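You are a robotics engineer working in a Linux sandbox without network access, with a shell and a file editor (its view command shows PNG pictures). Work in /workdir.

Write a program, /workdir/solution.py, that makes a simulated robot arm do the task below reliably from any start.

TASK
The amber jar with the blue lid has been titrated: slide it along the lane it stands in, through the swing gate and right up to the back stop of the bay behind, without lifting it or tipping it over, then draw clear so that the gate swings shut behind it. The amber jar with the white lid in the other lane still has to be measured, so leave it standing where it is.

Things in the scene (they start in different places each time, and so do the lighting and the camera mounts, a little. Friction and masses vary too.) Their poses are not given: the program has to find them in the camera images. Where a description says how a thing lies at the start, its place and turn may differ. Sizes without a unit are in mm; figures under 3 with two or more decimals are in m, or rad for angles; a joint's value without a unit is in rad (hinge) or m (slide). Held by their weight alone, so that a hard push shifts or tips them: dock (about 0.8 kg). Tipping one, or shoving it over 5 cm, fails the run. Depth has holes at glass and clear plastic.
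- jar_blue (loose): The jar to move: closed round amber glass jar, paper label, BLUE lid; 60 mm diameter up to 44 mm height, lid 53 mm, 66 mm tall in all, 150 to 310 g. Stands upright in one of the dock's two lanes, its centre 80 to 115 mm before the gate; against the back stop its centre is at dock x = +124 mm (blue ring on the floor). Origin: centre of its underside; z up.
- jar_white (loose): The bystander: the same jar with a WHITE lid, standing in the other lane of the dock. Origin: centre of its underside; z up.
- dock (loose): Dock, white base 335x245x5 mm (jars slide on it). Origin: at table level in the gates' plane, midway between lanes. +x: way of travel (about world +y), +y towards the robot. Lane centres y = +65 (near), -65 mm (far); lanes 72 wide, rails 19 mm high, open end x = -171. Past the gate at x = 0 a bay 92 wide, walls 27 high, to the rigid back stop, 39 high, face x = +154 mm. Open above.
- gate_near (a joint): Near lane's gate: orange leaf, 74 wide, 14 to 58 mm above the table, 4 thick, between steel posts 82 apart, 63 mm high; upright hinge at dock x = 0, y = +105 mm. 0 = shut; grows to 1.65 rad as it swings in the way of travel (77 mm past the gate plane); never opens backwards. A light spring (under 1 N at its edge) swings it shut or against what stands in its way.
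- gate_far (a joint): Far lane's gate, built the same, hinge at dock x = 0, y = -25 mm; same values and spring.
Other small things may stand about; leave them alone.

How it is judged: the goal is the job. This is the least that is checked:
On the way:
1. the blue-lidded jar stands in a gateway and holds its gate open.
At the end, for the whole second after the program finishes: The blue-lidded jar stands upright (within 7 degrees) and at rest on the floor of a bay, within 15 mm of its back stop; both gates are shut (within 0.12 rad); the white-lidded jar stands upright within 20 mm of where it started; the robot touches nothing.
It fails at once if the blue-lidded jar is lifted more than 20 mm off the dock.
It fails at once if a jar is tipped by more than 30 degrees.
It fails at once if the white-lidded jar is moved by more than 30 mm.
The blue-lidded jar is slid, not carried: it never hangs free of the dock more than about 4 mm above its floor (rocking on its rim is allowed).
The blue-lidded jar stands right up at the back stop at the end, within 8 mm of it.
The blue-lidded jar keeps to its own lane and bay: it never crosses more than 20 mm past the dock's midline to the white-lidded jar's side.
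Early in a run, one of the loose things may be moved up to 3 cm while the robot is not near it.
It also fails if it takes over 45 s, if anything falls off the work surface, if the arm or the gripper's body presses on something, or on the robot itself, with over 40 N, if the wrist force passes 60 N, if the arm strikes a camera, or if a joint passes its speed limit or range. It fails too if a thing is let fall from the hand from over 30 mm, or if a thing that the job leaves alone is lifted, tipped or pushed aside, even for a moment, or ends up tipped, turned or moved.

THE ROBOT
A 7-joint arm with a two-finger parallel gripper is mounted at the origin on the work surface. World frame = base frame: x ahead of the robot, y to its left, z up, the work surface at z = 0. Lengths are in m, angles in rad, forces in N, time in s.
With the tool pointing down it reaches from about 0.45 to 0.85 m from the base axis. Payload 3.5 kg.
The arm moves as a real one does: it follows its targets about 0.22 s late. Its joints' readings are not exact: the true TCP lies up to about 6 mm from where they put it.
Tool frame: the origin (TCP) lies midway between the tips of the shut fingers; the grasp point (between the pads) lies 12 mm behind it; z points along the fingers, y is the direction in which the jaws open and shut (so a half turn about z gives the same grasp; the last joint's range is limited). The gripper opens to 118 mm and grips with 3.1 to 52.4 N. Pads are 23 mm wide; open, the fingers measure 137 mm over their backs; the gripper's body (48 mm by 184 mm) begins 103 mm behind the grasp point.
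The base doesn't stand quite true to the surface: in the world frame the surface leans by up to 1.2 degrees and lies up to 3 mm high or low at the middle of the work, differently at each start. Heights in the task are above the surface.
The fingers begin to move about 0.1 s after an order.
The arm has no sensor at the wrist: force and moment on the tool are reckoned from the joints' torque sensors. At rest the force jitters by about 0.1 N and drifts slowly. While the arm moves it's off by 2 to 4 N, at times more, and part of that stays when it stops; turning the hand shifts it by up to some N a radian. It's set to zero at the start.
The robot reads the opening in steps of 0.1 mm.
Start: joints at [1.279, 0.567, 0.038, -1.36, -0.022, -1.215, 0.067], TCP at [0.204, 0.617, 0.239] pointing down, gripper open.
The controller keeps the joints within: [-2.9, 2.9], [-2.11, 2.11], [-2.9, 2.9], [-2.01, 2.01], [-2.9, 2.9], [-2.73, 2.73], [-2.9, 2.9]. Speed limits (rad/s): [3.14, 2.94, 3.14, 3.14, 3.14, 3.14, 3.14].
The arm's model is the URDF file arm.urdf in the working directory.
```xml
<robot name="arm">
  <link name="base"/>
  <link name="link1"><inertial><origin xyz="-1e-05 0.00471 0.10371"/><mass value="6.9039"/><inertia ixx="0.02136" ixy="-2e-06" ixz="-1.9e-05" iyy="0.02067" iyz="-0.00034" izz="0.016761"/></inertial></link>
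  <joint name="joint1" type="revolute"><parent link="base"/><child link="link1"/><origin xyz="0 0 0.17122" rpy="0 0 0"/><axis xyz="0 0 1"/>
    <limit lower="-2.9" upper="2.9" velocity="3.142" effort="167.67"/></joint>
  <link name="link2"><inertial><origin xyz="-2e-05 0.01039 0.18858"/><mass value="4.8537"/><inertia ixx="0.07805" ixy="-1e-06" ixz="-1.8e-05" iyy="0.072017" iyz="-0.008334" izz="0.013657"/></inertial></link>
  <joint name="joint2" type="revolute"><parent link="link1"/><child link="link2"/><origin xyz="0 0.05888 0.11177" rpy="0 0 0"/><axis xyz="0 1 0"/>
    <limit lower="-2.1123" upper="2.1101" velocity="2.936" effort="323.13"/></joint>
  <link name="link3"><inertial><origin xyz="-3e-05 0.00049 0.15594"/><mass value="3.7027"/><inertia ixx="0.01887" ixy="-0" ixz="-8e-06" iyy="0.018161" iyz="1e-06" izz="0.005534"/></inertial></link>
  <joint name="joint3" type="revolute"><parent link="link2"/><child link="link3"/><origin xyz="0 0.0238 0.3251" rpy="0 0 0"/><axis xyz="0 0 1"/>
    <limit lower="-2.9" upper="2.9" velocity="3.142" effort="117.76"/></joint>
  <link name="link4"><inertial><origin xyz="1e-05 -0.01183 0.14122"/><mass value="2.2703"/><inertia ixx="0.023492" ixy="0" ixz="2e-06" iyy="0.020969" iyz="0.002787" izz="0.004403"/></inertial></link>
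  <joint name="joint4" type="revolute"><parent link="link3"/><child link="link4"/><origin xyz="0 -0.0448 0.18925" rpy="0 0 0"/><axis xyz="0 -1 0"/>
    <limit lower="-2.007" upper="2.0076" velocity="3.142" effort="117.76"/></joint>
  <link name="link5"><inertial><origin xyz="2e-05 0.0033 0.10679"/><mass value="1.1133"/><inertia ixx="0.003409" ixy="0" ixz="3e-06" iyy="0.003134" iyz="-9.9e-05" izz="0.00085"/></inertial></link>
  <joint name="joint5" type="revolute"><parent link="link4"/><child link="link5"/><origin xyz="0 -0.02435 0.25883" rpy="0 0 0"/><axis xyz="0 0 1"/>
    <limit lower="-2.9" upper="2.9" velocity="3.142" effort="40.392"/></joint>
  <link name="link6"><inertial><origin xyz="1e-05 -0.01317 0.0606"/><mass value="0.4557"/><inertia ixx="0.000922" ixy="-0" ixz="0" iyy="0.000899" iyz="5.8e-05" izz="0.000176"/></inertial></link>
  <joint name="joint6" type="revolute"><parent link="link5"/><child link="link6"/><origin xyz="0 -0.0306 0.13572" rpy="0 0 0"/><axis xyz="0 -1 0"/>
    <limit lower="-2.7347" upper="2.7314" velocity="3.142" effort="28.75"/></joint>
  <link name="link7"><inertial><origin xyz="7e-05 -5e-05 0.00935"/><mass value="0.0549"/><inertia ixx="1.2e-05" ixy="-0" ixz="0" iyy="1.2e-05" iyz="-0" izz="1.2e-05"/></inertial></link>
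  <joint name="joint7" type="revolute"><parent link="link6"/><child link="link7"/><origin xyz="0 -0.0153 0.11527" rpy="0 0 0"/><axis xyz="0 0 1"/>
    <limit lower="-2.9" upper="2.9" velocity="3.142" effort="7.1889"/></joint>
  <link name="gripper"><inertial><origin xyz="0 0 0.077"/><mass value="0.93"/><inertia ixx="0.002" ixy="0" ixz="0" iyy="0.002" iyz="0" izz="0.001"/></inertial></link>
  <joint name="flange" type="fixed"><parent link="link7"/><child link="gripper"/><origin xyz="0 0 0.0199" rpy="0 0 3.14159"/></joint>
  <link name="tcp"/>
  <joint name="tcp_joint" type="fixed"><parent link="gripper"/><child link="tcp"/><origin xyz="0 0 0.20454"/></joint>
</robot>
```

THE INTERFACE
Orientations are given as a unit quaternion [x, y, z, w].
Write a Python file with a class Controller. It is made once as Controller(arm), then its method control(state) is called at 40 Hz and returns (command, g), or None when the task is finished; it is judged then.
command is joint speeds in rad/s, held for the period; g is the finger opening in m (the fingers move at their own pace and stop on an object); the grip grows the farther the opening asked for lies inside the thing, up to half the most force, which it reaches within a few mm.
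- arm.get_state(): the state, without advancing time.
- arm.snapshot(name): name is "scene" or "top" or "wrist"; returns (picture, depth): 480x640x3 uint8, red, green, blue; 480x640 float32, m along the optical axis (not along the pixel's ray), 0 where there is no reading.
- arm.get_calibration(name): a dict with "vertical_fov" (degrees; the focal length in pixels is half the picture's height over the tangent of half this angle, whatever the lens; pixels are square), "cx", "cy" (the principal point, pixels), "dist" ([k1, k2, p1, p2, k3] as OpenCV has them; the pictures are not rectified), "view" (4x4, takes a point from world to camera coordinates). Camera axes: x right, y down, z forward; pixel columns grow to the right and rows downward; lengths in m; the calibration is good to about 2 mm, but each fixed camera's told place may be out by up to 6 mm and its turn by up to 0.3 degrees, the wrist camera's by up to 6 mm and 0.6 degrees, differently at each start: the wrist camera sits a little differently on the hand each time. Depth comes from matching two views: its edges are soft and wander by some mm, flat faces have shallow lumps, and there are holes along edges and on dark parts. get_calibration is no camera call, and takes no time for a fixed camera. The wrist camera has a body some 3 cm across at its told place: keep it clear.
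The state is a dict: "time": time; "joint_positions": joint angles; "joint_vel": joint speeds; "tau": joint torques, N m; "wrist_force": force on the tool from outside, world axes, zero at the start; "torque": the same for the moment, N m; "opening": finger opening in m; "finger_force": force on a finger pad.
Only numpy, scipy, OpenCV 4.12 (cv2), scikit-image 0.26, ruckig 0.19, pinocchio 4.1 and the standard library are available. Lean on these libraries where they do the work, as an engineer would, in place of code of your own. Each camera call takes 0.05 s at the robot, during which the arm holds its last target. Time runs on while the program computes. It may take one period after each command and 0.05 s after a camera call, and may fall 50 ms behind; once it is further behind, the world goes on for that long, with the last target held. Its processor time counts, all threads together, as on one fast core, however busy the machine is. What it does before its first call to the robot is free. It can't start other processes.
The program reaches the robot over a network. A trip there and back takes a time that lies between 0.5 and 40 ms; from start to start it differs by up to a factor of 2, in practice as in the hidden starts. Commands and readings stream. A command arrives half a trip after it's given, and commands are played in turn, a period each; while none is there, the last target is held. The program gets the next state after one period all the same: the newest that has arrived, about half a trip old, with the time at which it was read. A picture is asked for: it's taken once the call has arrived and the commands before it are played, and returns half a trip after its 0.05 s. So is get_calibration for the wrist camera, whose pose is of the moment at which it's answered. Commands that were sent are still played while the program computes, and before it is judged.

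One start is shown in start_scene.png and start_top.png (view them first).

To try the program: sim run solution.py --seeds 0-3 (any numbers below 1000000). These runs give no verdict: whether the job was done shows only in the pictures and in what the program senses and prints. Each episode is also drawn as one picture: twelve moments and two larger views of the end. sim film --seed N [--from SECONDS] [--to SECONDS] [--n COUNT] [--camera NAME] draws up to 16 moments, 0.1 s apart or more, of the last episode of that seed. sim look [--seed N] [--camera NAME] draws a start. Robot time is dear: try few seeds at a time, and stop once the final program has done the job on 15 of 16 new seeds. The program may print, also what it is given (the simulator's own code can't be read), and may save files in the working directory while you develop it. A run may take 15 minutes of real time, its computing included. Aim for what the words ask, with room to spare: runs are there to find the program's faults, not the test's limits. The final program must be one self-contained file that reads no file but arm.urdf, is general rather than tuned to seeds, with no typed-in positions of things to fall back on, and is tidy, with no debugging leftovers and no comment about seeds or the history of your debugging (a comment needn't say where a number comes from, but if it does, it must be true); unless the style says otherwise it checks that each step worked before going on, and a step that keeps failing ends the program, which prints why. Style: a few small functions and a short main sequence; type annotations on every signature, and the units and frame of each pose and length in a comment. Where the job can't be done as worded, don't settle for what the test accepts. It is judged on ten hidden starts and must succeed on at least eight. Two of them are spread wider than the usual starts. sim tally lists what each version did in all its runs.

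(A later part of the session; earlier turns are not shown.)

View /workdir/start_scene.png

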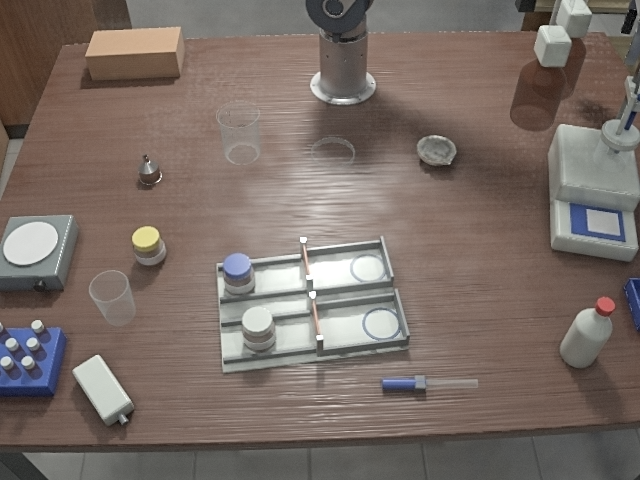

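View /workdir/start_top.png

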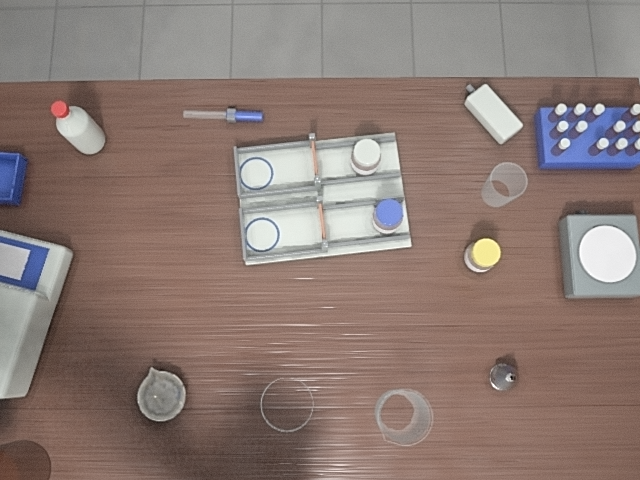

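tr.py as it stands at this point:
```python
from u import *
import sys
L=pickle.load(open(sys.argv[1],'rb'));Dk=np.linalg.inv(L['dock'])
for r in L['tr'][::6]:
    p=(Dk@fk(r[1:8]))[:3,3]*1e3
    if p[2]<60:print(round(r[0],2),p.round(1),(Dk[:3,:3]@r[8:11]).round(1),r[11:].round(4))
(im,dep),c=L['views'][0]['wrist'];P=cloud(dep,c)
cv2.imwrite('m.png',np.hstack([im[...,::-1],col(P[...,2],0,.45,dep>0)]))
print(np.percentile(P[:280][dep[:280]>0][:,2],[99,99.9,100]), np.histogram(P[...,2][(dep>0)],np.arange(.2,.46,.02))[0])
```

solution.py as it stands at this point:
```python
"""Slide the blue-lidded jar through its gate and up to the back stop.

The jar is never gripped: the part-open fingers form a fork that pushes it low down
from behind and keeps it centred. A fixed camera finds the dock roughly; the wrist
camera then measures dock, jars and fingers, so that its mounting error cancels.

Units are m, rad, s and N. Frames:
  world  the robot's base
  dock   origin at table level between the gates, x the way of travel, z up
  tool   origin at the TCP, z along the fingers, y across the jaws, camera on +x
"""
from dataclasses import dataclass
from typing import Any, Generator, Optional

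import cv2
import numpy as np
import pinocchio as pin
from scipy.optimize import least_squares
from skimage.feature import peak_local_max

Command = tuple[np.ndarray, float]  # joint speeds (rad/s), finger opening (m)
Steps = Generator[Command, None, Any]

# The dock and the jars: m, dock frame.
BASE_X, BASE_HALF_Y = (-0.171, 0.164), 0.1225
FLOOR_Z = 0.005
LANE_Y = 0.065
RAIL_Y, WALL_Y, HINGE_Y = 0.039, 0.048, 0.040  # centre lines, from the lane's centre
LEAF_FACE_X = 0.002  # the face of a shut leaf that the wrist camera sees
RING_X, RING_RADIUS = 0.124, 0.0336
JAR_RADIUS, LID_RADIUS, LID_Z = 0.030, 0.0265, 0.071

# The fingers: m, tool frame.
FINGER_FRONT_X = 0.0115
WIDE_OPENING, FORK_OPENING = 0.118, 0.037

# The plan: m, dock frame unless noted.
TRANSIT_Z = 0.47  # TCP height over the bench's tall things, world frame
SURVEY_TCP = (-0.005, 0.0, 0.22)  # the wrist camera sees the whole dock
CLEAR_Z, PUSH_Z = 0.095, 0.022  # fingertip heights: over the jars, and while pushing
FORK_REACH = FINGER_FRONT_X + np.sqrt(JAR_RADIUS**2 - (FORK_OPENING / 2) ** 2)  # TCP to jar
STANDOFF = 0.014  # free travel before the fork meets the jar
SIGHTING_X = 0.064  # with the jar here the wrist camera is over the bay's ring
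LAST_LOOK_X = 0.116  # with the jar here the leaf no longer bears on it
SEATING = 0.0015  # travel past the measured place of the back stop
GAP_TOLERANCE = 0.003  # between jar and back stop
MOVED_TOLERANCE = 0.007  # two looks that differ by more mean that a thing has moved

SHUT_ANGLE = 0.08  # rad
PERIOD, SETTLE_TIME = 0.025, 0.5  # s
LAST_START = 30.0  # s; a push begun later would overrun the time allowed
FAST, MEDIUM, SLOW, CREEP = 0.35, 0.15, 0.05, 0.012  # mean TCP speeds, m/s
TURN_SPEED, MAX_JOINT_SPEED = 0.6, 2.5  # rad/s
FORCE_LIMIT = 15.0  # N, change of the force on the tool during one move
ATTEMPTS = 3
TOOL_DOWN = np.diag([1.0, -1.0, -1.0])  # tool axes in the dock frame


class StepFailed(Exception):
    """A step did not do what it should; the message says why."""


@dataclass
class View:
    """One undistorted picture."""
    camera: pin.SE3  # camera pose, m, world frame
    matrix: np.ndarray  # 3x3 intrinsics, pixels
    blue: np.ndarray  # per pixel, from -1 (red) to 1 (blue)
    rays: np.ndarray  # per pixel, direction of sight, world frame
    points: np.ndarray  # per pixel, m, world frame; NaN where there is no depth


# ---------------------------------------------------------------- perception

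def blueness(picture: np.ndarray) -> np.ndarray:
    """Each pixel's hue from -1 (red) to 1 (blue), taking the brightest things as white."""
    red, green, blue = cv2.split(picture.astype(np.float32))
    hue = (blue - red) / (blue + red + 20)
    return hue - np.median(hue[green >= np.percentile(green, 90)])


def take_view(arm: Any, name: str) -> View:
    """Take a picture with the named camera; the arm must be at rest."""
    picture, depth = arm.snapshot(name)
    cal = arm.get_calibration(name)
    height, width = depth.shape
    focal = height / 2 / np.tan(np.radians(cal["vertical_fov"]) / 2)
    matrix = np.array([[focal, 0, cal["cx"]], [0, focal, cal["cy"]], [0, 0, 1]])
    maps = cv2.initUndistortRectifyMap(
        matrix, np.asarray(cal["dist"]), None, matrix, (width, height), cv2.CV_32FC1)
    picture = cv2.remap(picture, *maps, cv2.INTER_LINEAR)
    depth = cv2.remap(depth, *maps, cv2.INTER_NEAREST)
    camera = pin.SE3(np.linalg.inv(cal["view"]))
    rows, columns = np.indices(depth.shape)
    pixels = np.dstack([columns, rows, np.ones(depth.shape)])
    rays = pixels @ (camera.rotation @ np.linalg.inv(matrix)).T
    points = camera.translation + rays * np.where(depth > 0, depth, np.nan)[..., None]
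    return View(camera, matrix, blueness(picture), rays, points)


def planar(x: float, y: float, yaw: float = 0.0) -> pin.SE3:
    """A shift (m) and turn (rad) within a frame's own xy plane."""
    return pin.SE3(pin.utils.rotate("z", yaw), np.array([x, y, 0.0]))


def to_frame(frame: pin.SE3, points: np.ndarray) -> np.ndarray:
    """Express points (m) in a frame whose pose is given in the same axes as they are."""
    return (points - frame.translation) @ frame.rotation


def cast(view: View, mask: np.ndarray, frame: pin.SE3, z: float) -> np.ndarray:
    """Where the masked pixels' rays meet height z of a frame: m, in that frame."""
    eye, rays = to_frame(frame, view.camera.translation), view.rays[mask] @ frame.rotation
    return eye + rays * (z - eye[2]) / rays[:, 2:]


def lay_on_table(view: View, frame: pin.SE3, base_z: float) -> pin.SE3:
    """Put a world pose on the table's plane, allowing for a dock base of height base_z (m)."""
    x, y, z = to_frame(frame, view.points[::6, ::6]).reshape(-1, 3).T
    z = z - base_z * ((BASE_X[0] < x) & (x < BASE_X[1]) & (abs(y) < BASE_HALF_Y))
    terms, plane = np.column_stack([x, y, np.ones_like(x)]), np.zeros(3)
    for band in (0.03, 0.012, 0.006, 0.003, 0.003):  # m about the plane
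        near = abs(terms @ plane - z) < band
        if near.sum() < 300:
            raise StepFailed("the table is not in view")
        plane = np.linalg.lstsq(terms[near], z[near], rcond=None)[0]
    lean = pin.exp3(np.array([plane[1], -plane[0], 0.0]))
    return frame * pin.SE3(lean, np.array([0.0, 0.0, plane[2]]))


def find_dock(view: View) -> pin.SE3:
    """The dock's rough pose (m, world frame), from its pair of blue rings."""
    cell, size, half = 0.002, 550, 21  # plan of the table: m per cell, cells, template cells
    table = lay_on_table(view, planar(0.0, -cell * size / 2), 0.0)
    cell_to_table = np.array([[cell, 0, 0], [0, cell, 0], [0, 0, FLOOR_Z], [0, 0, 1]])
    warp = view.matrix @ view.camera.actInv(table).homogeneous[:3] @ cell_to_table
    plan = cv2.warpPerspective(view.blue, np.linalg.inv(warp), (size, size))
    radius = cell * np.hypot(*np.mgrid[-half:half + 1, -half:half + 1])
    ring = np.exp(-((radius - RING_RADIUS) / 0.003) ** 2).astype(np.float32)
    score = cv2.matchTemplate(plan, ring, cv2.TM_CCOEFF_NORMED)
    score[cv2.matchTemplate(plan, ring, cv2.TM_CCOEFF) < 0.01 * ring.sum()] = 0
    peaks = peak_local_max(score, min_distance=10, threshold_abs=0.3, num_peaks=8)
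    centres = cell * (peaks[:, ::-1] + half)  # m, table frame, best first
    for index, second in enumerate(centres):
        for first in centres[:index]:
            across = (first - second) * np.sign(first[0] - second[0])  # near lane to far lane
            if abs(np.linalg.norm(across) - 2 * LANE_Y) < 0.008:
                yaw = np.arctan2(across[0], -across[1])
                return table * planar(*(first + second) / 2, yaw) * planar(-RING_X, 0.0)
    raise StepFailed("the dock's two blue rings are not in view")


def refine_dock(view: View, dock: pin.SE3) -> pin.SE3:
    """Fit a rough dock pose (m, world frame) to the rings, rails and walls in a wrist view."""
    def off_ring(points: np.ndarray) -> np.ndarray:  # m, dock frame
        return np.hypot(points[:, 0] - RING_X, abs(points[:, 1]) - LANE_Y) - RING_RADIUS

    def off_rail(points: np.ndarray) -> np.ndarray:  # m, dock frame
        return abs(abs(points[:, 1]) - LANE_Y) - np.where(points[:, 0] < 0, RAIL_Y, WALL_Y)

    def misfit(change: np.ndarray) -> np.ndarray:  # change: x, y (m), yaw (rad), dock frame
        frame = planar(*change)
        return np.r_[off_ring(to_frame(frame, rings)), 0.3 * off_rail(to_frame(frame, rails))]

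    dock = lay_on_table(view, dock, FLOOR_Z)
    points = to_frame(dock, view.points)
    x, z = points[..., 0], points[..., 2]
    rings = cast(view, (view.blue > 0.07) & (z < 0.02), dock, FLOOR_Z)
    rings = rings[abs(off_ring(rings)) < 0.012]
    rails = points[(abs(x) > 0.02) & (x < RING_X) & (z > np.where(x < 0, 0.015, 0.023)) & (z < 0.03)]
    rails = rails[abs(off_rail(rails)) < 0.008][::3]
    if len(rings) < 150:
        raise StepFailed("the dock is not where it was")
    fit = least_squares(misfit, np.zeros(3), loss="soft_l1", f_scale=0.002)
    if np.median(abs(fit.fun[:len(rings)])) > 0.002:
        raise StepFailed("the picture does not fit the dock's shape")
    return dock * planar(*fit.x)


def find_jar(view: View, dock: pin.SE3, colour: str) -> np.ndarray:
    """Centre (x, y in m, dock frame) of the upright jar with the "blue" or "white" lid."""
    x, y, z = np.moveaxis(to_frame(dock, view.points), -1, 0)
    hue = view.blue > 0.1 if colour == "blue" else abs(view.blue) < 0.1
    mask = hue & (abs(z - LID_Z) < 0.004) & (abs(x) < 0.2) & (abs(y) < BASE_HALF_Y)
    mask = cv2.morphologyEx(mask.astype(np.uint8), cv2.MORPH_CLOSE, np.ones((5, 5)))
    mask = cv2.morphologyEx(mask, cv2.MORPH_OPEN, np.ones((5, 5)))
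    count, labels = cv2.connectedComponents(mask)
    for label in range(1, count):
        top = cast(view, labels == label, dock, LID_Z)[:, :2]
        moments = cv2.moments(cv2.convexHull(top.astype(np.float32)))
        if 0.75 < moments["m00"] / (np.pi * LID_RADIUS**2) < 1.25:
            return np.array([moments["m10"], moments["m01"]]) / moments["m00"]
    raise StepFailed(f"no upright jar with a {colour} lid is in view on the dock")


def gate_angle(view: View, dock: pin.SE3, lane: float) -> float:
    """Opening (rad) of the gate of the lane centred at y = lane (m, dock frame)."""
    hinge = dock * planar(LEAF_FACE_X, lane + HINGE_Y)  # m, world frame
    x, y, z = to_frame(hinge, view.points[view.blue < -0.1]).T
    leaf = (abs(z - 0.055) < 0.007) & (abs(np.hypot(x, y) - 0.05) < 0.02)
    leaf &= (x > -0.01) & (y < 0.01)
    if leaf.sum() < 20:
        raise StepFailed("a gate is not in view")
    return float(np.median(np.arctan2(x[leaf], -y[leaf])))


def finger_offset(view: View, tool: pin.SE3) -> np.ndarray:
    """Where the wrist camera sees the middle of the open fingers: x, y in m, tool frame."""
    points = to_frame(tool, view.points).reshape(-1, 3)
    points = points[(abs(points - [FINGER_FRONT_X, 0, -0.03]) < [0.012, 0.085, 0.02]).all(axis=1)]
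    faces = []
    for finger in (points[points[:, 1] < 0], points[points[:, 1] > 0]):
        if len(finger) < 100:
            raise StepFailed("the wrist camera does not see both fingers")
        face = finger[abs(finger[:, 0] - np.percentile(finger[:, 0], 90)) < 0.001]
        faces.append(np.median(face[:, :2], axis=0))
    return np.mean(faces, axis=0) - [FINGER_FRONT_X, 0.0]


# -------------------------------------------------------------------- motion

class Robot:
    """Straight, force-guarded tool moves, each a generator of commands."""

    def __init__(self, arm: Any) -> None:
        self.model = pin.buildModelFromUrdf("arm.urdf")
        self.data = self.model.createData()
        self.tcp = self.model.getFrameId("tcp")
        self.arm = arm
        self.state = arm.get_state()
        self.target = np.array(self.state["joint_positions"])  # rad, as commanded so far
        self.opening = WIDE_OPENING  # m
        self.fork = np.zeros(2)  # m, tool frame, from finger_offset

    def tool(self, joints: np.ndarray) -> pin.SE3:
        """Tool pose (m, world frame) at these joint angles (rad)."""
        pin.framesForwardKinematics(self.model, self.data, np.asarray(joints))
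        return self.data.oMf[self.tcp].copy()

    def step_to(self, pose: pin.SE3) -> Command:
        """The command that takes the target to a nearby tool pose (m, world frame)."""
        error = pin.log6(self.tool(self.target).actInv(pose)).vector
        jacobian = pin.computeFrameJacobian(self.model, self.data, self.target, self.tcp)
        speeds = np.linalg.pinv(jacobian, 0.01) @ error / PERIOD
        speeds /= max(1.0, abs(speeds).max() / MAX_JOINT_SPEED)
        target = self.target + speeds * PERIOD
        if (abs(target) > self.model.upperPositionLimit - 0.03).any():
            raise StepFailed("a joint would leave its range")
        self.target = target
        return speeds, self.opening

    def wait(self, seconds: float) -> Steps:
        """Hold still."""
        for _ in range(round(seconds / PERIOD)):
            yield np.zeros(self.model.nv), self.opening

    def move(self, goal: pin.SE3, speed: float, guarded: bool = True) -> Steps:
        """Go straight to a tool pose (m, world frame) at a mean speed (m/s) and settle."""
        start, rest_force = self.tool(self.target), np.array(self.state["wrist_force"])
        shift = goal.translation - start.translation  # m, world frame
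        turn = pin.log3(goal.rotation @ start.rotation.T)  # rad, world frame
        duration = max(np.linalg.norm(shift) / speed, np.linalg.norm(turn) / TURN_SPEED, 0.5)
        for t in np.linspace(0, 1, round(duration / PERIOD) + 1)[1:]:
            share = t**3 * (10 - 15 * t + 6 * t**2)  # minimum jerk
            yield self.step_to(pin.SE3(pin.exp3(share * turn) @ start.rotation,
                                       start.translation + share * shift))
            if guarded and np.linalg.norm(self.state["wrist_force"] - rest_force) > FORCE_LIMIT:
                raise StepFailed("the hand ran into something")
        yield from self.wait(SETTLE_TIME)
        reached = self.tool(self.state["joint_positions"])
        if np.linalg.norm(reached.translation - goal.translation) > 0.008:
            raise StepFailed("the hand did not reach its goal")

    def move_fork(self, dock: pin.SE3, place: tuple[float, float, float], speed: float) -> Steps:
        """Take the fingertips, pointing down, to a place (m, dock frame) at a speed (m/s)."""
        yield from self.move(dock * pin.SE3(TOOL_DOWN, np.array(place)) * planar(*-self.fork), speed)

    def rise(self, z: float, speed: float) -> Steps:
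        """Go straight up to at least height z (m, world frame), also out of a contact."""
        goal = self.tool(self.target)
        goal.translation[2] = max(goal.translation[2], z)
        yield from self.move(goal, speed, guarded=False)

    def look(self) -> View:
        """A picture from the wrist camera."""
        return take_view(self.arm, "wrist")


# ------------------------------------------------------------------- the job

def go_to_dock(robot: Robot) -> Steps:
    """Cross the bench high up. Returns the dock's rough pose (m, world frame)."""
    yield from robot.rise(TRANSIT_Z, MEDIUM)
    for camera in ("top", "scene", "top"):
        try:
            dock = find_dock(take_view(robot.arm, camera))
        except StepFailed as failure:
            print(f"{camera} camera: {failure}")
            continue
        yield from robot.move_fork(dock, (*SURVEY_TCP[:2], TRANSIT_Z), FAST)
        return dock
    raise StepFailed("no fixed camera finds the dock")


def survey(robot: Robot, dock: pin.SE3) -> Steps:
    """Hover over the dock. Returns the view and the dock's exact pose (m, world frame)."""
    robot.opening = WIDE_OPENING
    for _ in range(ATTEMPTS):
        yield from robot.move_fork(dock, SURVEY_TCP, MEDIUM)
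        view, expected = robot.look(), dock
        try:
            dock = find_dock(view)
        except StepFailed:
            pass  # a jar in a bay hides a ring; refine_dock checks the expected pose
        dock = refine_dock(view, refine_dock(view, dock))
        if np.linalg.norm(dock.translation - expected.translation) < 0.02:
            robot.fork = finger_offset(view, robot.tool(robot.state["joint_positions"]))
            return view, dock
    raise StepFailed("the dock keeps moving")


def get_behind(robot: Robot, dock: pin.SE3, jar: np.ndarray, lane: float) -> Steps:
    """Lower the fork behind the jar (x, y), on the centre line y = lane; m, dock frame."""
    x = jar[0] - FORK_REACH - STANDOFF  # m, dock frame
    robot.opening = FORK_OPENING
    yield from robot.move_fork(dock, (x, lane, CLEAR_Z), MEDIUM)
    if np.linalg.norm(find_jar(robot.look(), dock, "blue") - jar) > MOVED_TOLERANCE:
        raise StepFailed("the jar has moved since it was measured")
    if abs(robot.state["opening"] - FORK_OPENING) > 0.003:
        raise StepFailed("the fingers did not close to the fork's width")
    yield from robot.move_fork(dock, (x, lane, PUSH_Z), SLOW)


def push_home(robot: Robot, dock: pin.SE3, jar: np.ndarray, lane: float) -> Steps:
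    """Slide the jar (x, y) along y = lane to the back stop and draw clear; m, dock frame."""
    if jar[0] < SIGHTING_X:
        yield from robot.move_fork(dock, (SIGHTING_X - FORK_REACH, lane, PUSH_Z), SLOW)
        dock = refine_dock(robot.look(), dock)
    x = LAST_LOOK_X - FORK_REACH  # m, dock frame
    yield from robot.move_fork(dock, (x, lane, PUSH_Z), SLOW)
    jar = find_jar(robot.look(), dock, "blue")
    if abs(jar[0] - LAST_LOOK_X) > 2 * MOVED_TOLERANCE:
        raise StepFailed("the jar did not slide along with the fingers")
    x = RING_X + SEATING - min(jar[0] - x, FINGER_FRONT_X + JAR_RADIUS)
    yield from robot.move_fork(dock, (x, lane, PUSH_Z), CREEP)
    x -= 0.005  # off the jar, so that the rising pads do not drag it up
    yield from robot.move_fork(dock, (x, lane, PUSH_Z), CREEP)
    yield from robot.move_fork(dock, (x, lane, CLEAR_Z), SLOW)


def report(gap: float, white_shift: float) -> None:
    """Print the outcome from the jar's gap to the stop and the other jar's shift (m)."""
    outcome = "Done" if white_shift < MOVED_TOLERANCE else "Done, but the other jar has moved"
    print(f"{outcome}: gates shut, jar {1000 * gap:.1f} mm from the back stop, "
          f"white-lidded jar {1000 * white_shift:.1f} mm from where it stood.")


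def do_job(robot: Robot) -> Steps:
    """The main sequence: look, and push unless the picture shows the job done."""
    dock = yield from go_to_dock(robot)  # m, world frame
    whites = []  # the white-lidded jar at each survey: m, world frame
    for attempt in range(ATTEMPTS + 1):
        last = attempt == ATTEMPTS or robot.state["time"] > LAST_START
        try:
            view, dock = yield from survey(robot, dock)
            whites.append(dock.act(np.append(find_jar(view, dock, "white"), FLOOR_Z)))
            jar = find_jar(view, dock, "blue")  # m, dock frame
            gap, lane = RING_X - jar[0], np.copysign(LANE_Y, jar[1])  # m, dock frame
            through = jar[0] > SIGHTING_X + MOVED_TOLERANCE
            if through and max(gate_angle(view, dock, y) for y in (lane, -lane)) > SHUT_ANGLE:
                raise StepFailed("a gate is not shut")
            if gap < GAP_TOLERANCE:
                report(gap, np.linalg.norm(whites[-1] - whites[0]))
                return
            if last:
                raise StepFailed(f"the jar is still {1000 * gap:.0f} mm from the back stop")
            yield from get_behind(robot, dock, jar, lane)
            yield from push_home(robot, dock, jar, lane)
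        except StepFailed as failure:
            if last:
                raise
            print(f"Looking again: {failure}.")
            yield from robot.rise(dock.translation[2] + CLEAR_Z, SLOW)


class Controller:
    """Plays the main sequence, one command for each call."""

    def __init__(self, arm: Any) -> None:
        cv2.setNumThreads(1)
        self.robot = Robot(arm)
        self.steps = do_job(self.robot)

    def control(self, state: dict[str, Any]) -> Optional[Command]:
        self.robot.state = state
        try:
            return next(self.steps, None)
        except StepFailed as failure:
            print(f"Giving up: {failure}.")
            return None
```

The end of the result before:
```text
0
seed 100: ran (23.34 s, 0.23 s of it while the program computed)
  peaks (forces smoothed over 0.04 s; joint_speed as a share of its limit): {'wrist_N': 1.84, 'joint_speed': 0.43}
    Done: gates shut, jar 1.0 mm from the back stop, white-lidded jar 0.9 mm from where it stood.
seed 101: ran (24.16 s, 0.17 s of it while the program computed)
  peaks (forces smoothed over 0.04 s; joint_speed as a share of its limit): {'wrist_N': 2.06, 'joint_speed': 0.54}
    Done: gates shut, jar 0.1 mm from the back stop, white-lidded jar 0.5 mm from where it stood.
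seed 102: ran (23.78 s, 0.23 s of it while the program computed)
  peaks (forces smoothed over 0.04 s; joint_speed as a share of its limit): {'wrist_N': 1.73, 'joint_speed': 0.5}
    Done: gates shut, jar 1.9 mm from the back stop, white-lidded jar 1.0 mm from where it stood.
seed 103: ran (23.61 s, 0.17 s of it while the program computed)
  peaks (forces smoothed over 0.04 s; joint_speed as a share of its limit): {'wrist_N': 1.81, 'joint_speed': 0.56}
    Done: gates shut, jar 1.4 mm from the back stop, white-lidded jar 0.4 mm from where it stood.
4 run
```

```bash
cd /workdir; sim film --seed 102 --from 17.6 --to 20.3 --n 4 --camera wrist; cp pics/$(ls -t pics | head -1) m.png; cp pics/film_*_102.png m2.png
```

View /workdir/m.png

View /workdir/m2.png

```text
picture: /workdir/pics/part_2_102.png
```

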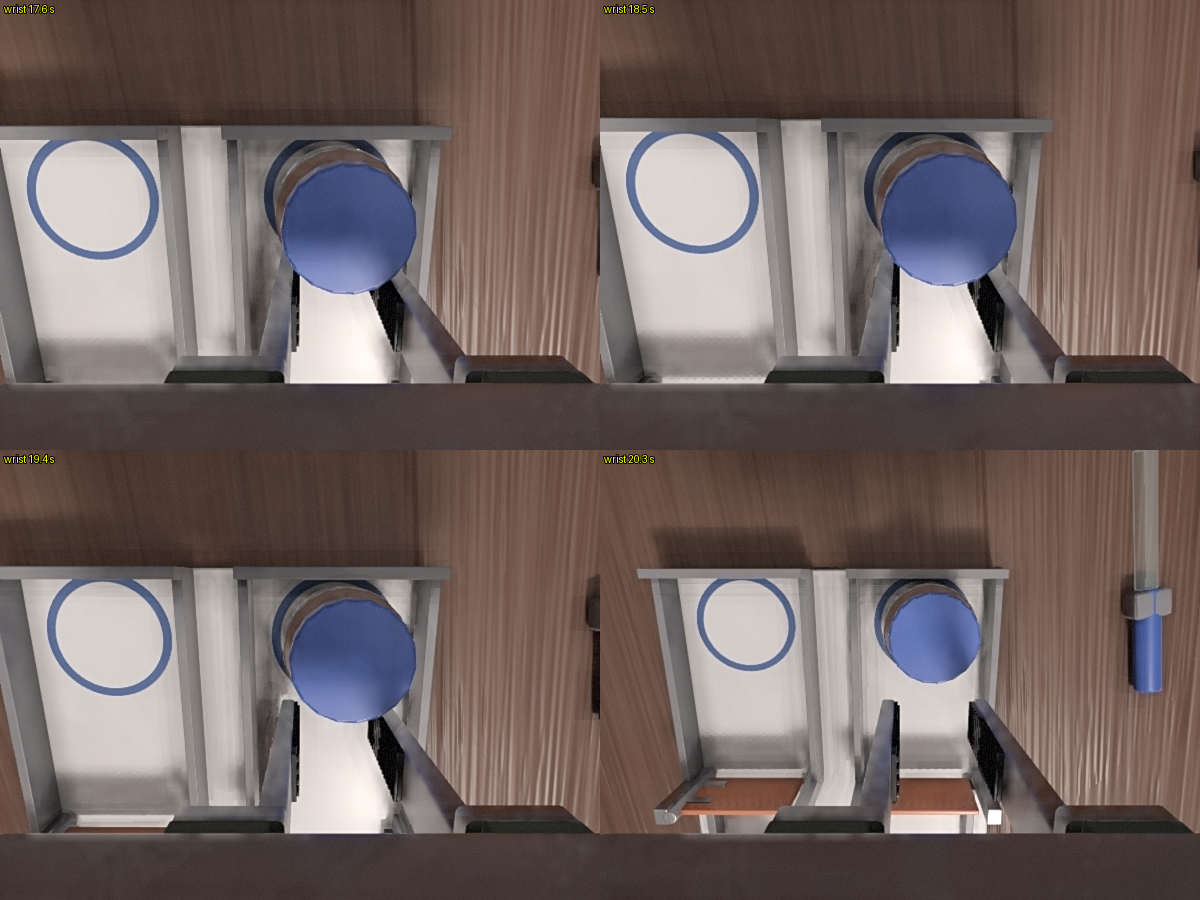

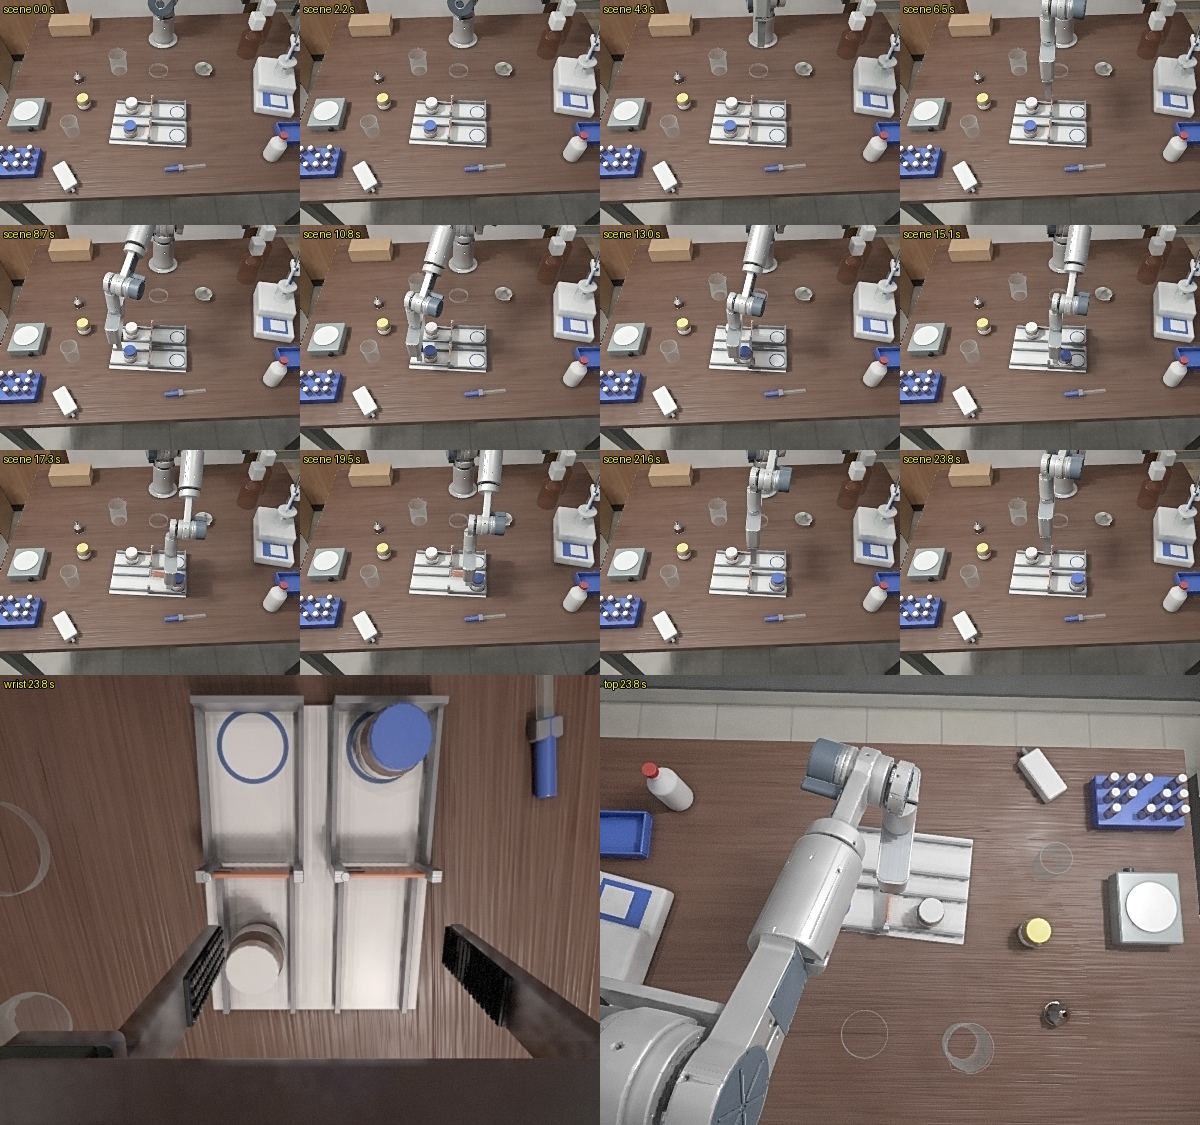

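```bash
cd /workdir; (cat solution.py tail.py; echo "SEATING=0.005") > dev.py; sim run dev.py --seeds 102 | grep -v find_dock; python3 tr.py $(ls -t d/run* | head -1) | tail -26 | head -20
```

```text
seed 102: ran (24.17 s, 0.23 s of it while the program computed)
  peaks (forces smoothed over 0.04 s; joint_speed as a share of its limit): {'wrist_N': 1.75, 'joint_speed': 0.5}
  printed:
    7.3 refine_dock  [611.1, -94.5, -2.0, -0.7, -0.8, 83.6]
    7.3 refine_dock  [611.1, -94.5, -2.0, -0.7, -0.8, 83.6]
    7.3 finger_offset  [ 4.6 -1. ]
    7.3 find_jar white [-86.   63.4]
    7.3 find_jar blue [-78.5 -63.8]
    9.3 find_jar blue [-81.3 -64.6]
    14.9 refine_dock  [610.2, -94.2, -3.8, -0.6, -0.9, 83.7]
    16.6 find_jar blue [118.3 -68.1]
    22.7 refine_dock  [611.5, -94.6, -1.6, -0.7, -0.8, 83.7]
    22.7 refine_dock  [611.5, -94.6, -1.6, -0.7, -0.8, 83.6]
    22.7 finger_offset  [ 4.5 -1.1]
    22.7 find_jar white [-86.2  64. ]
    22.7 find_jar blue [124.9 -64.1]
    22.7 gate_angle  26.3
    22.7 gate_angle  26.2
    Done: gates shut, jar -0.9 mm from the back stop, white-lidded jar 0.4 mm from where it stood.
    log 118440
seed 102 drawn, picture: /workdir/pics/film_13_102.png
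1 run
16.35 [ 75.6 -64.4  21.1] [-0.5  0.5  0.8] [0.037  0.2847]
16.5 [ 76.  -65.3  20.8] [-0.5  0.3  0.4] [0.037  0.2581]
16.75 [ 76.3 -65.9  20.9] [-0.5 -0.1  0. ] [0.037  0.2465]
16.9 [ 76.4 -66.   21. ] [-0.8 -0.2 -0.2] [0.037 0.253]
17.05 [ 76.9 -65.7  20.9] [-1.3 -0.9 -0.5] [0.037  0.3469]
17.2 [ 78.7 -65.6  21. ] [-0.6 -0.3  0.1] [0.037  0.3381]
17.35 [ 81.6 -65.6  20.9] [-1.3 -1.3  0. ] [0.037  0.3316]
17.5 [ 84.1 -65.5  21. ] [-0.3 -0.4 -0.4] [0.037  0.3078]
17.65 [ 86.3 -65.4  21. ] [ 0.6 -0.6  0.1] [0.037  0.1345]
17.8 [ 87.  -65.4  21. ] [-0.1 -0.5 -0.9] [0.037  0.1295]
17.95 [ 87.1 -65.5  21. ] [-0.3 -0.2 -0.6] [0.037  0.1232]
18.1 [ 87.1 -65.5  21. ] [-0.4 -0.1 -0.5] [0.037  0.1221]
18.25 [ 87.2 -65.5  21. ] [-0.4 -0.1 -0.5] [0.037  0.1189]
18.4 [ 87.2 -65.5  21. ] [-0.4 -0.1 -0.4] [0.037  0.1159]
18.55 [ 87.2 -65.5  21. ] [-0.4  0.  -0.5] [0.037  0.1296]
18.7 [ 86.4 -65.5  21. ] [ 0.5  0.5 -0.1] [0.037 0.   ]
18.85 [ 84.1 -65.7  21. ] [ 1.7 -0.7  0.2] [0.037 0.   ]
19.0 [ 82.8 -65.8  21. ] [ 1.3 -0.5  0.5] [0.037 0.   ]
19.15 [ 82.3 -65.9  21.1] [ 0.7 -0.6  0.6] [0.037 0.   ]
19.3 [ 82.1 -65.9  21. ] [ 0.7 -0.6  0.6] [0.037 0.   ]
```

```bash
cd /workdir; python3 - <<'E'
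s=open('solution.py').read()
a=s.index("    x = LAST_LOOK_X - FORK_REACH");b=s.index("    x -= 0.005")
s=s[:a]+'''    x = CREEP_FROM_X - FORK_REACH  # of the fork: m, dock frame
    yield from robot.move_fork(dock, (x, lane, PUSH_Z), SLOW)
    for _ in range(ATTEMPTS):  # the leaf nudges the jar aside; it settles back into the fork
        jar = find_jar(robot.look(), dock, "blue")
        if abs(jar[0] - x - FORK_REACH) > 2 * MOVED_TOLERANCE:
            raise StepFailed("the jar did not slide along with the fingers")
        if jar[0] >= RING_X:
            break
        x += RING_X + SEATING - jar[0]
        yield from robot.move_fork(dock, (x, lane, PUSH_Z), CREEP)
'''+s[b:]
s=s.replace("LAST_LOOK_X = 0.116  # with the jar here the leaf no longer bears on it","CREEP_FROM_X = 0.116  # with the jar here the leaf no longer bears on it")
open('solution.py','w').write(s)
E
grep -c LAST_LOOK solution.py; sim run solution.py --seeds 200-203 | grep -v 'drawn\|printed'
```

```text
0
seed 200: ran (24.02 s, 0.22 s of it while the program computed)
  peaks (forces smoothed over 0.04 s; joint_speed as a share of its limit): {'wrist_N': 1.93, 'joint_speed': 0.42}
    Done: gates shut, jar -0.4 mm from the back stop, white-lidded jar 0.3 mm from where it stood.
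seed 201: ran (24.02 s, 0.26 s of it while the program computed)
  peaks (forces smoothed over 0.04 s; joint_speed as a share of its limit): {'wrist_N': 1.61, 'joint_speed': 0.53}
    Done: gates shut, jar 0.1 mm from the back stop, white-lidded jar 0.3 mm from where it stood.
seed 202: ran (24.55 s, 0.17 s of it while the program computed)
  peaks (forces smoothed over 0.04 s; joint_speed as a share of its limit): {'wrist_N': 1.71, 'joint_speed': 0.55}
    Done: gates shut, jar 0.3 mm from the back stop, white-lidded jar 0.5 mm from where it stood.
seed 203: ran (23.78 s, 0.23 s of it while the program computed)
  peaks (forces smoothed over 0.04 s; joint_speed as a share of its limit): {'wrist_N': 2.34, 'joint_speed': 0.46}
    Done: gates shut, jar 0.5 mm from the back stop, white-lidded jar 1.2 mm from where it stood.
4 run
```

```bash
cd /workdir; sim run solution.py --seeds 204-215 | grep -v 'drawn\|printed' | sed 's/peaks (.*)://'; python3 -c "
import cv2,glob,numpy as np
a=[cv2.resize(cv2.imread(glob.glob(f'pics/film_*_{s}.png')[0])[675:1125,:600],(400,300)) for s in range(200,216)]
cv2.imwrite('m.png',np.vstack([np.hstack(a[i:i+4]) for i in range(0,16,4)]))"
```

View /workdir/m.png

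```text
seed 204: ran (24.46 s, 0.26 s of it while the program computed)
   {'wrist_N': 1.98, 'joint_speed': 0.45}
    Done: gates shut, jar 0.7 mm from the back stop, white-lidded jar 0.5 mm from where it stood.
seed 205: ran (24.61 s, 0.3 s of it while the program computed)
   {'wrist_N': 1.9, 'joint_speed': 0.45}
    Done: gates shut, jar 1.0 mm from the back stop, white-lidded jar 0.8 mm from where it stood.
seed 206: ran (24.54 s, 0.21 s of it while the program computed)
   {'wrist_N': 1.91, 'joint_speed': 0.5}
    Done: gates shut, jar 0.4 mm from the back stop, white-lidded jar 0.5 mm from where it stood.
seed 207: ran (24.12 s, 0.27 s of it while the program computed)
   {'wrist_N': 1.96, 'joint_speed': 0.52}
    Done: gates shut, jar 0.1 mm from the back stop, white-lidded jar 0.4 mm from where it stood.
seed 208: ran (24.01 s, 0.16 s of it while the program computed)
   {'wrist_N': 1.8, 'joint_speed': 0.52}
    Done: gates shut, jar 0.8 mm from the back stop, white-lidded jar 0.3 mm from where it stood.
seed 209: ran (24.97 s, 0.25 s of it while the program computed)
   {'wrist_N': 1.97, 'joint_speed': 0.47}
    Done: gates shut, jar 0.9 mm from the back stop, white-lidded jar 0.3 mm from where it stood.
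seed 210: ran (23.91 s, 0.22 s of it while the program computed)
   {'wrist_N': 2.11, 'joint_speed': 0.5}
    Done: gates shut, jar -0.3 mm from the back stop, white-lidded jar 0.6 mm from where it stood.
seed 211: ran (24.33 s, 0.19 s of it while the program computed)
   {'wrist_N': 1.92, 'joint_speed': 0.51}
    Done: gates shut, jar 1.4 mm from the back stop, white-lidded jar 0.2 mm from where it stood.
seed 212: ran (24.34 s, 0.19 s of it while the program computed)
   {'wrist_N': 2.03, 'joint_speed': 0.53}
    Done: gates shut, jar 0.2 mm from the back stop, white-lidded jar 0.6 mm from where it stood.
seed 213: ran (24.39 s, 0.26 s of it while the program computed)
   {'wrist_N': 2.11, 'joint_speed': 0.5}
    Done: gates shut, jar 1.2 mm from the back stop, white-lidded jar 1.1 mm from where it stood.
seed 214: ran (24.29 s, 0.23 s of it while the program computed)
   {'wrist_N': 1.67, 'joint_speed': 0.56}
    Done: gates shut, jar -0.2 mm from the back stop, white-lidded jar 0.6 mm from where it stood.
seed 215: ran (24.97 s, 0.17 s of it while the program computed)
   {'wrist_N': 2.69, 'joint_speed': 0.53}
    Done: gates shut, jar 0.7 mm from the back stop, white-lidded jar 0.7 mm from where it stood.
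12 run
```

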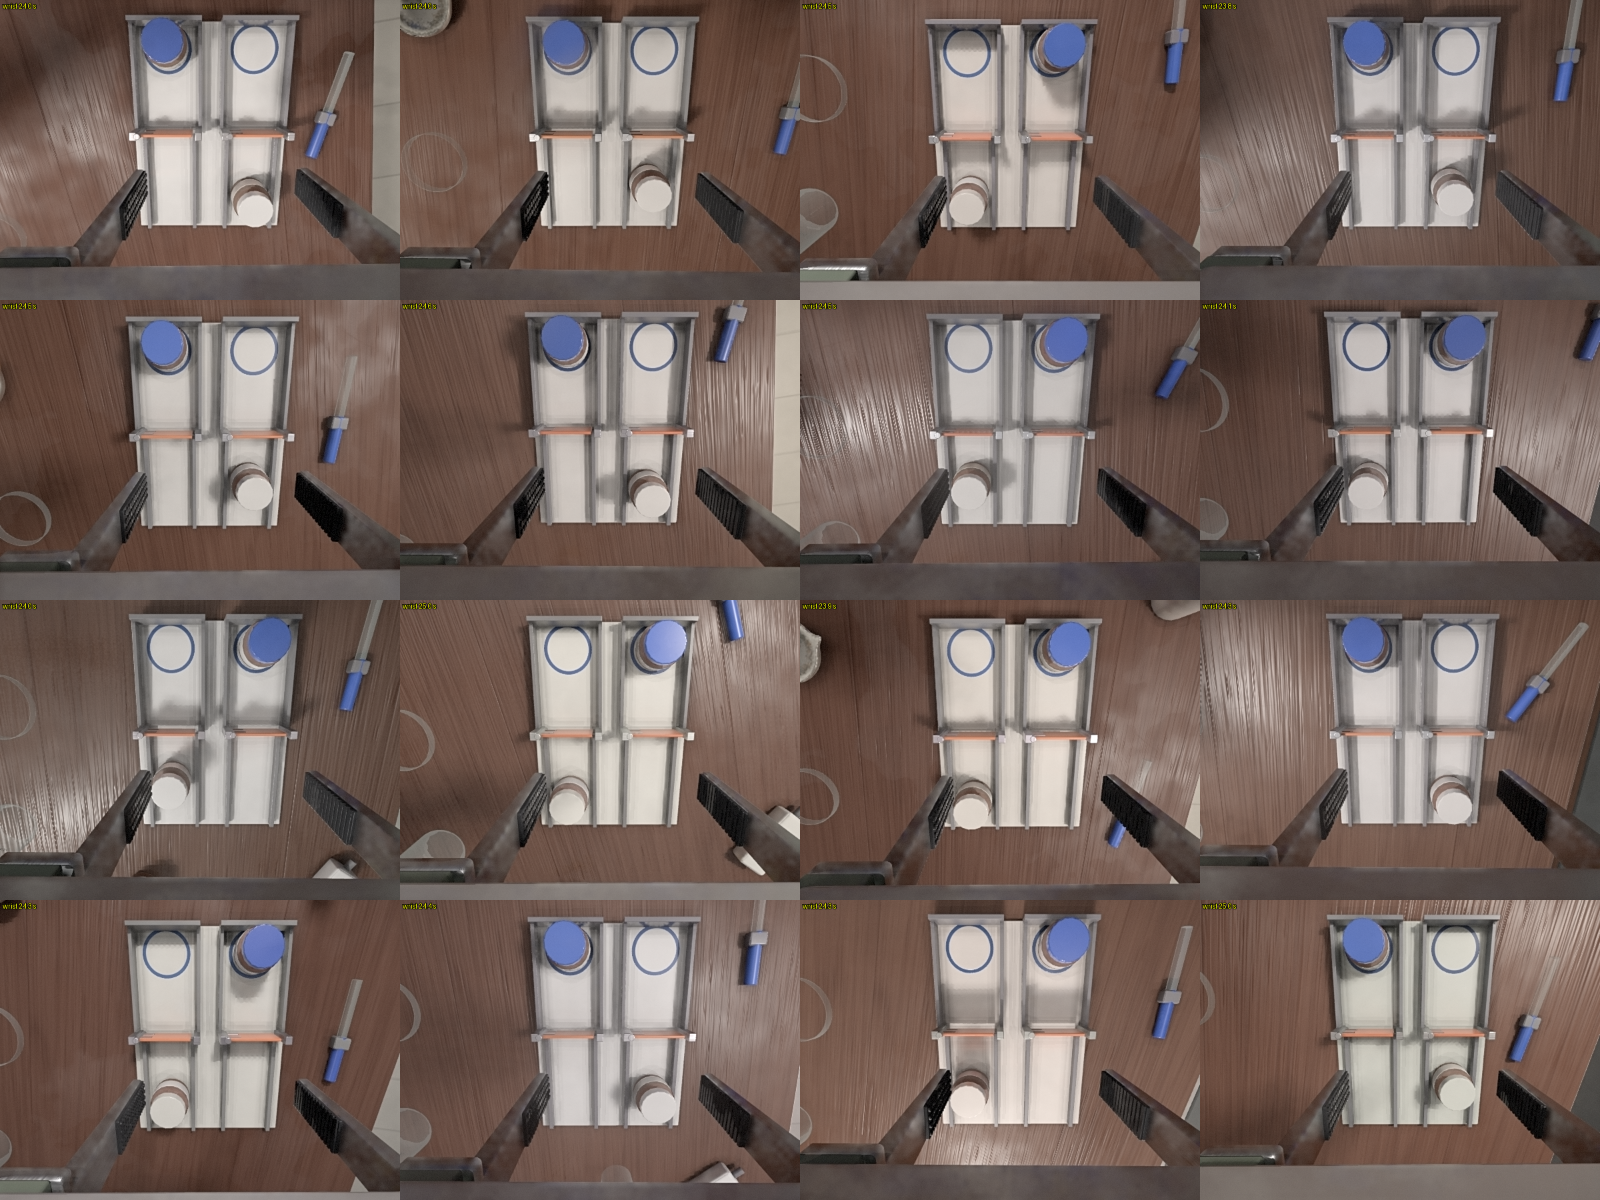

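```bash
cd /workdir; rm -rf d __pycache__ dev.py tail.py probe.py off.py u.py tr.py stress.py hue.py m.png m2.png; sim tally; ls; sed -n '/--- the job/,$p' solution.py
```

```text
version 1, probe.py: 1 runs, on seeds 1; peak wrist force 0 N, highest fall 0 mm, largest shift of a thing to be left alone 0 mm
version 2, probe.py: 1 runs, on seeds 1; peak wrist force 1 N, highest fall 0 mm, largest shift of a thing to be left alone 0 mm
version 3, dev.py: 2 runs, on seeds 0-1; peak wrist force 2 N, highest fall 0 mm, largest shift of a thing to be left alone 0 mm
version 4, dev.py: 4 runs, on seeds 1-4; peak wrist force 3 N, highest fall 0 mm, largest shift of a thing to be left alone 0 mm
version 5, solution.py: 4 runs, on seeds 100-103; peak wrist force 2 N, highest fall 0 mm, largest shift of a thing to be left alone 0 mm
version 6, dev.py: 1 runs, on seeds 102; peak wrist force 2 N, highest fall 0 mm, largest shift of a thing to be left alone 0 mm
version 7, solution.py as it stands: 16 runs, on seeds 200-215; peak wrist force 3 N, highest fall 0 mm, largest shift of a thing to be left alone 0 mm
arm.urdf
pics
solution.py
start_scene.png
start_top.png
# ------------------------------------------------------------------- the job

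def go_to_dock(robot: Robot) -> Steps:
    """Cross the bench high up. Returns the dock's rough pose (m, world frame)."""
    yield from robot.rise(TRANSIT_Z, MEDIUM)
    for camera in ("top", "scene", "top"):
        try:
            dock = find_dock(take_view(robot.arm, camera))
        except StepFailed as failure:
            print(f"{camera} camera: {failure}")
            continue
        yield from robot.move_fork(dock, (*SURVEY_TCP[:2], TRANSIT_Z), FAST)
        return dock
    raise StepFailed("no fixed camera finds the dock")


def survey(robot: Robot, dock: pin.SE3) -> Steps:
    """Hover over the dock. Returns the view and the dock's exact pose (m, world frame)."""
    robot.opening = WIDE_OPENING
    for _ in range(ATTEMPTS):
        yield from robot.move_fork(dock, SURVEY_TCP, MEDIUM)
        view, expected = robot.look(), dock
        try:
            dock = find_dock(view)
        except StepFailed:
            pass  # a jar in a bay hides a ring; refine_dock checks the expected pose
        dock = refine_dock(view, refine_dock(view, dock))
        if np.linalg.norm(dock.translation - expected.translation) < 0.02:
            robot.fork = finger_offset(view, robot.tool(robot.state["joint_positions"]))
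            return view, dock
    raise StepFailed("the dock keeps moving")


def get_behind(robot: Robot, dock: pin.SE3, jar: np.ndarray, lane: float) -> Steps:
    """Lower the fork behind the jar (x, y), on the centre line y = lane; m, dock frame."""
    x = jar[0] - FORK_REACH - STANDOFF  # m, dock frame
    robot.opening = FORK_OPENING
    yield from robot.move_fork(dock, (x, lane, CLEAR_Z), MEDIUM)
    if np.linalg.norm(find_jar(robot.look(), dock, "blue") - jar) > MOVED_TOLERANCE:
        raise StepFailed("the jar has moved since it was measured")
    if abs(robot.state["opening"] - FORK_OPENING) > 0.003:
        raise StepFailed("the fingers did not close to the fork's width")
    yield from robot.move_fork(dock, (x, lane, PUSH_Z), SLOW)


def push_home(robot: Robot, dock: pin.SE3, jar: np.ndarray, lane: float) -> Steps:
    """Slide the jar (x, y) along y = lane to the back stop and draw clear; m, dock frame."""
    if jar[0] < SIGHTING_X:
        yield from robot.move_fork(dock, (SIGHTING_X - FORK_REACH, lane, PUSH_Z), SLOW)
        dock = refine_dock(robot.look(), dock)
    x = CREEP_FROM_X - FORK_REACH  # of the fork: m, dock frame
    yield from robot.move_fork(dock, (x, lane, PUSH_Z), SLOW)
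    for _ in range(ATTEMPTS):  # the leaf nudges the jar aside; it settles back into the fork
        jar = find_jar(robot.look(), dock, "blue")
        if abs(jar[0] - x - FORK_REACH) > 2 * MOVED_TOLERANCE:
            raise StepFailed("the jar did not slide along with the fingers")
        if jar[0] >= RING_X:
            break
        x += RING_X + SEATING - jar[0]
        yield from robot.move_fork(dock, (x, lane, PUSH_Z), CREEP)
    x -= 0.005  # off the jar, so that the rising pads do not drag it up
    yield from robot.move_fork(dock, (x, lane, PUSH_Z), CREEP)
    yield from robot.move_fork(dock, (x, lane, CLEAR_Z), SLOW)


def report(gap: float, white_shift: float) -> None:
    """Print the outcome from the jar's gap to the stop and the other jar's shift (m)."""
    outcome = "Done" if white_shift < MOVED_TOLERANCE else "Done, but the other jar has moved"
    print(f"{outcome}: gates shut, jar {1000 * gap:.1f} mm from the back stop, "
          f"white-lidded jar {1000 * white_shift:.1f} mm from where it stood.")


def do_job(robot: Robot) -> Steps:
    """The main sequence: look, and push unless the picture shows the job done."""
    dock = yield from go_to_dock(robot)  # m, world frame
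    whites = []  # the white-lidded jar at each survey: m, world frame
    for attempt in range(ATTEMPTS + 1):
        last = attempt == ATTEMPTS or robot.state["time"] > LAST_START
        try:
            view, dock = yield from survey(robot, dock)
            whites.append(dock.act(np.append(find_jar(view, dock, "white"), FLOOR_Z)))
            jar = find_jar(view, dock, "blue")  # m, dock frame
            gap, lane = RING_X - jar[0], np.copysign(LANE_Y, jar[1])  # m, dock frame
            through = jar[0] > SIGHTING_X + MOVED_TOLERANCE
            if through and max(gate_angle(view, dock, y) for y in (lane, -lane)) > SHUT_ANGLE:
                raise StepFailed("a gate is not shut")
            if gap < GAP_TOLERANCE:
                report(gap, np.linalg.norm(whites[-1] - whites[0]))
                return
            if last:
                raise StepFailed(f"the jar is still {1000 * gap:.0f} mm from the back stop")
            yield from get_behind(robot, dock, jar, lane)
            yield from push_home(robot, dock, jar, lane)
        except StepFailed as failure:
            if last:
                raise
            print(f"Looking again: {failure}.")
            yield from robot.rise(dock.translation[2] + CLEAR_Z, SLOW)


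class Controller:
    """Plays the main sequence, one command for each call."""

    def __init__(self, arm: Any) -> None:
        cv2.setNumThreads(1)
        self.robot = Robot(arm)
        self.steps = do_job(self.robot)

    def control(self, state: dict[str, Any]) -> Optional[Command]:
        self.robot.state = state
        try:
            return next(self.steps, None)
        except StepFailed as failure:
            print(f"Giving up: {failure}.")
            return None
```

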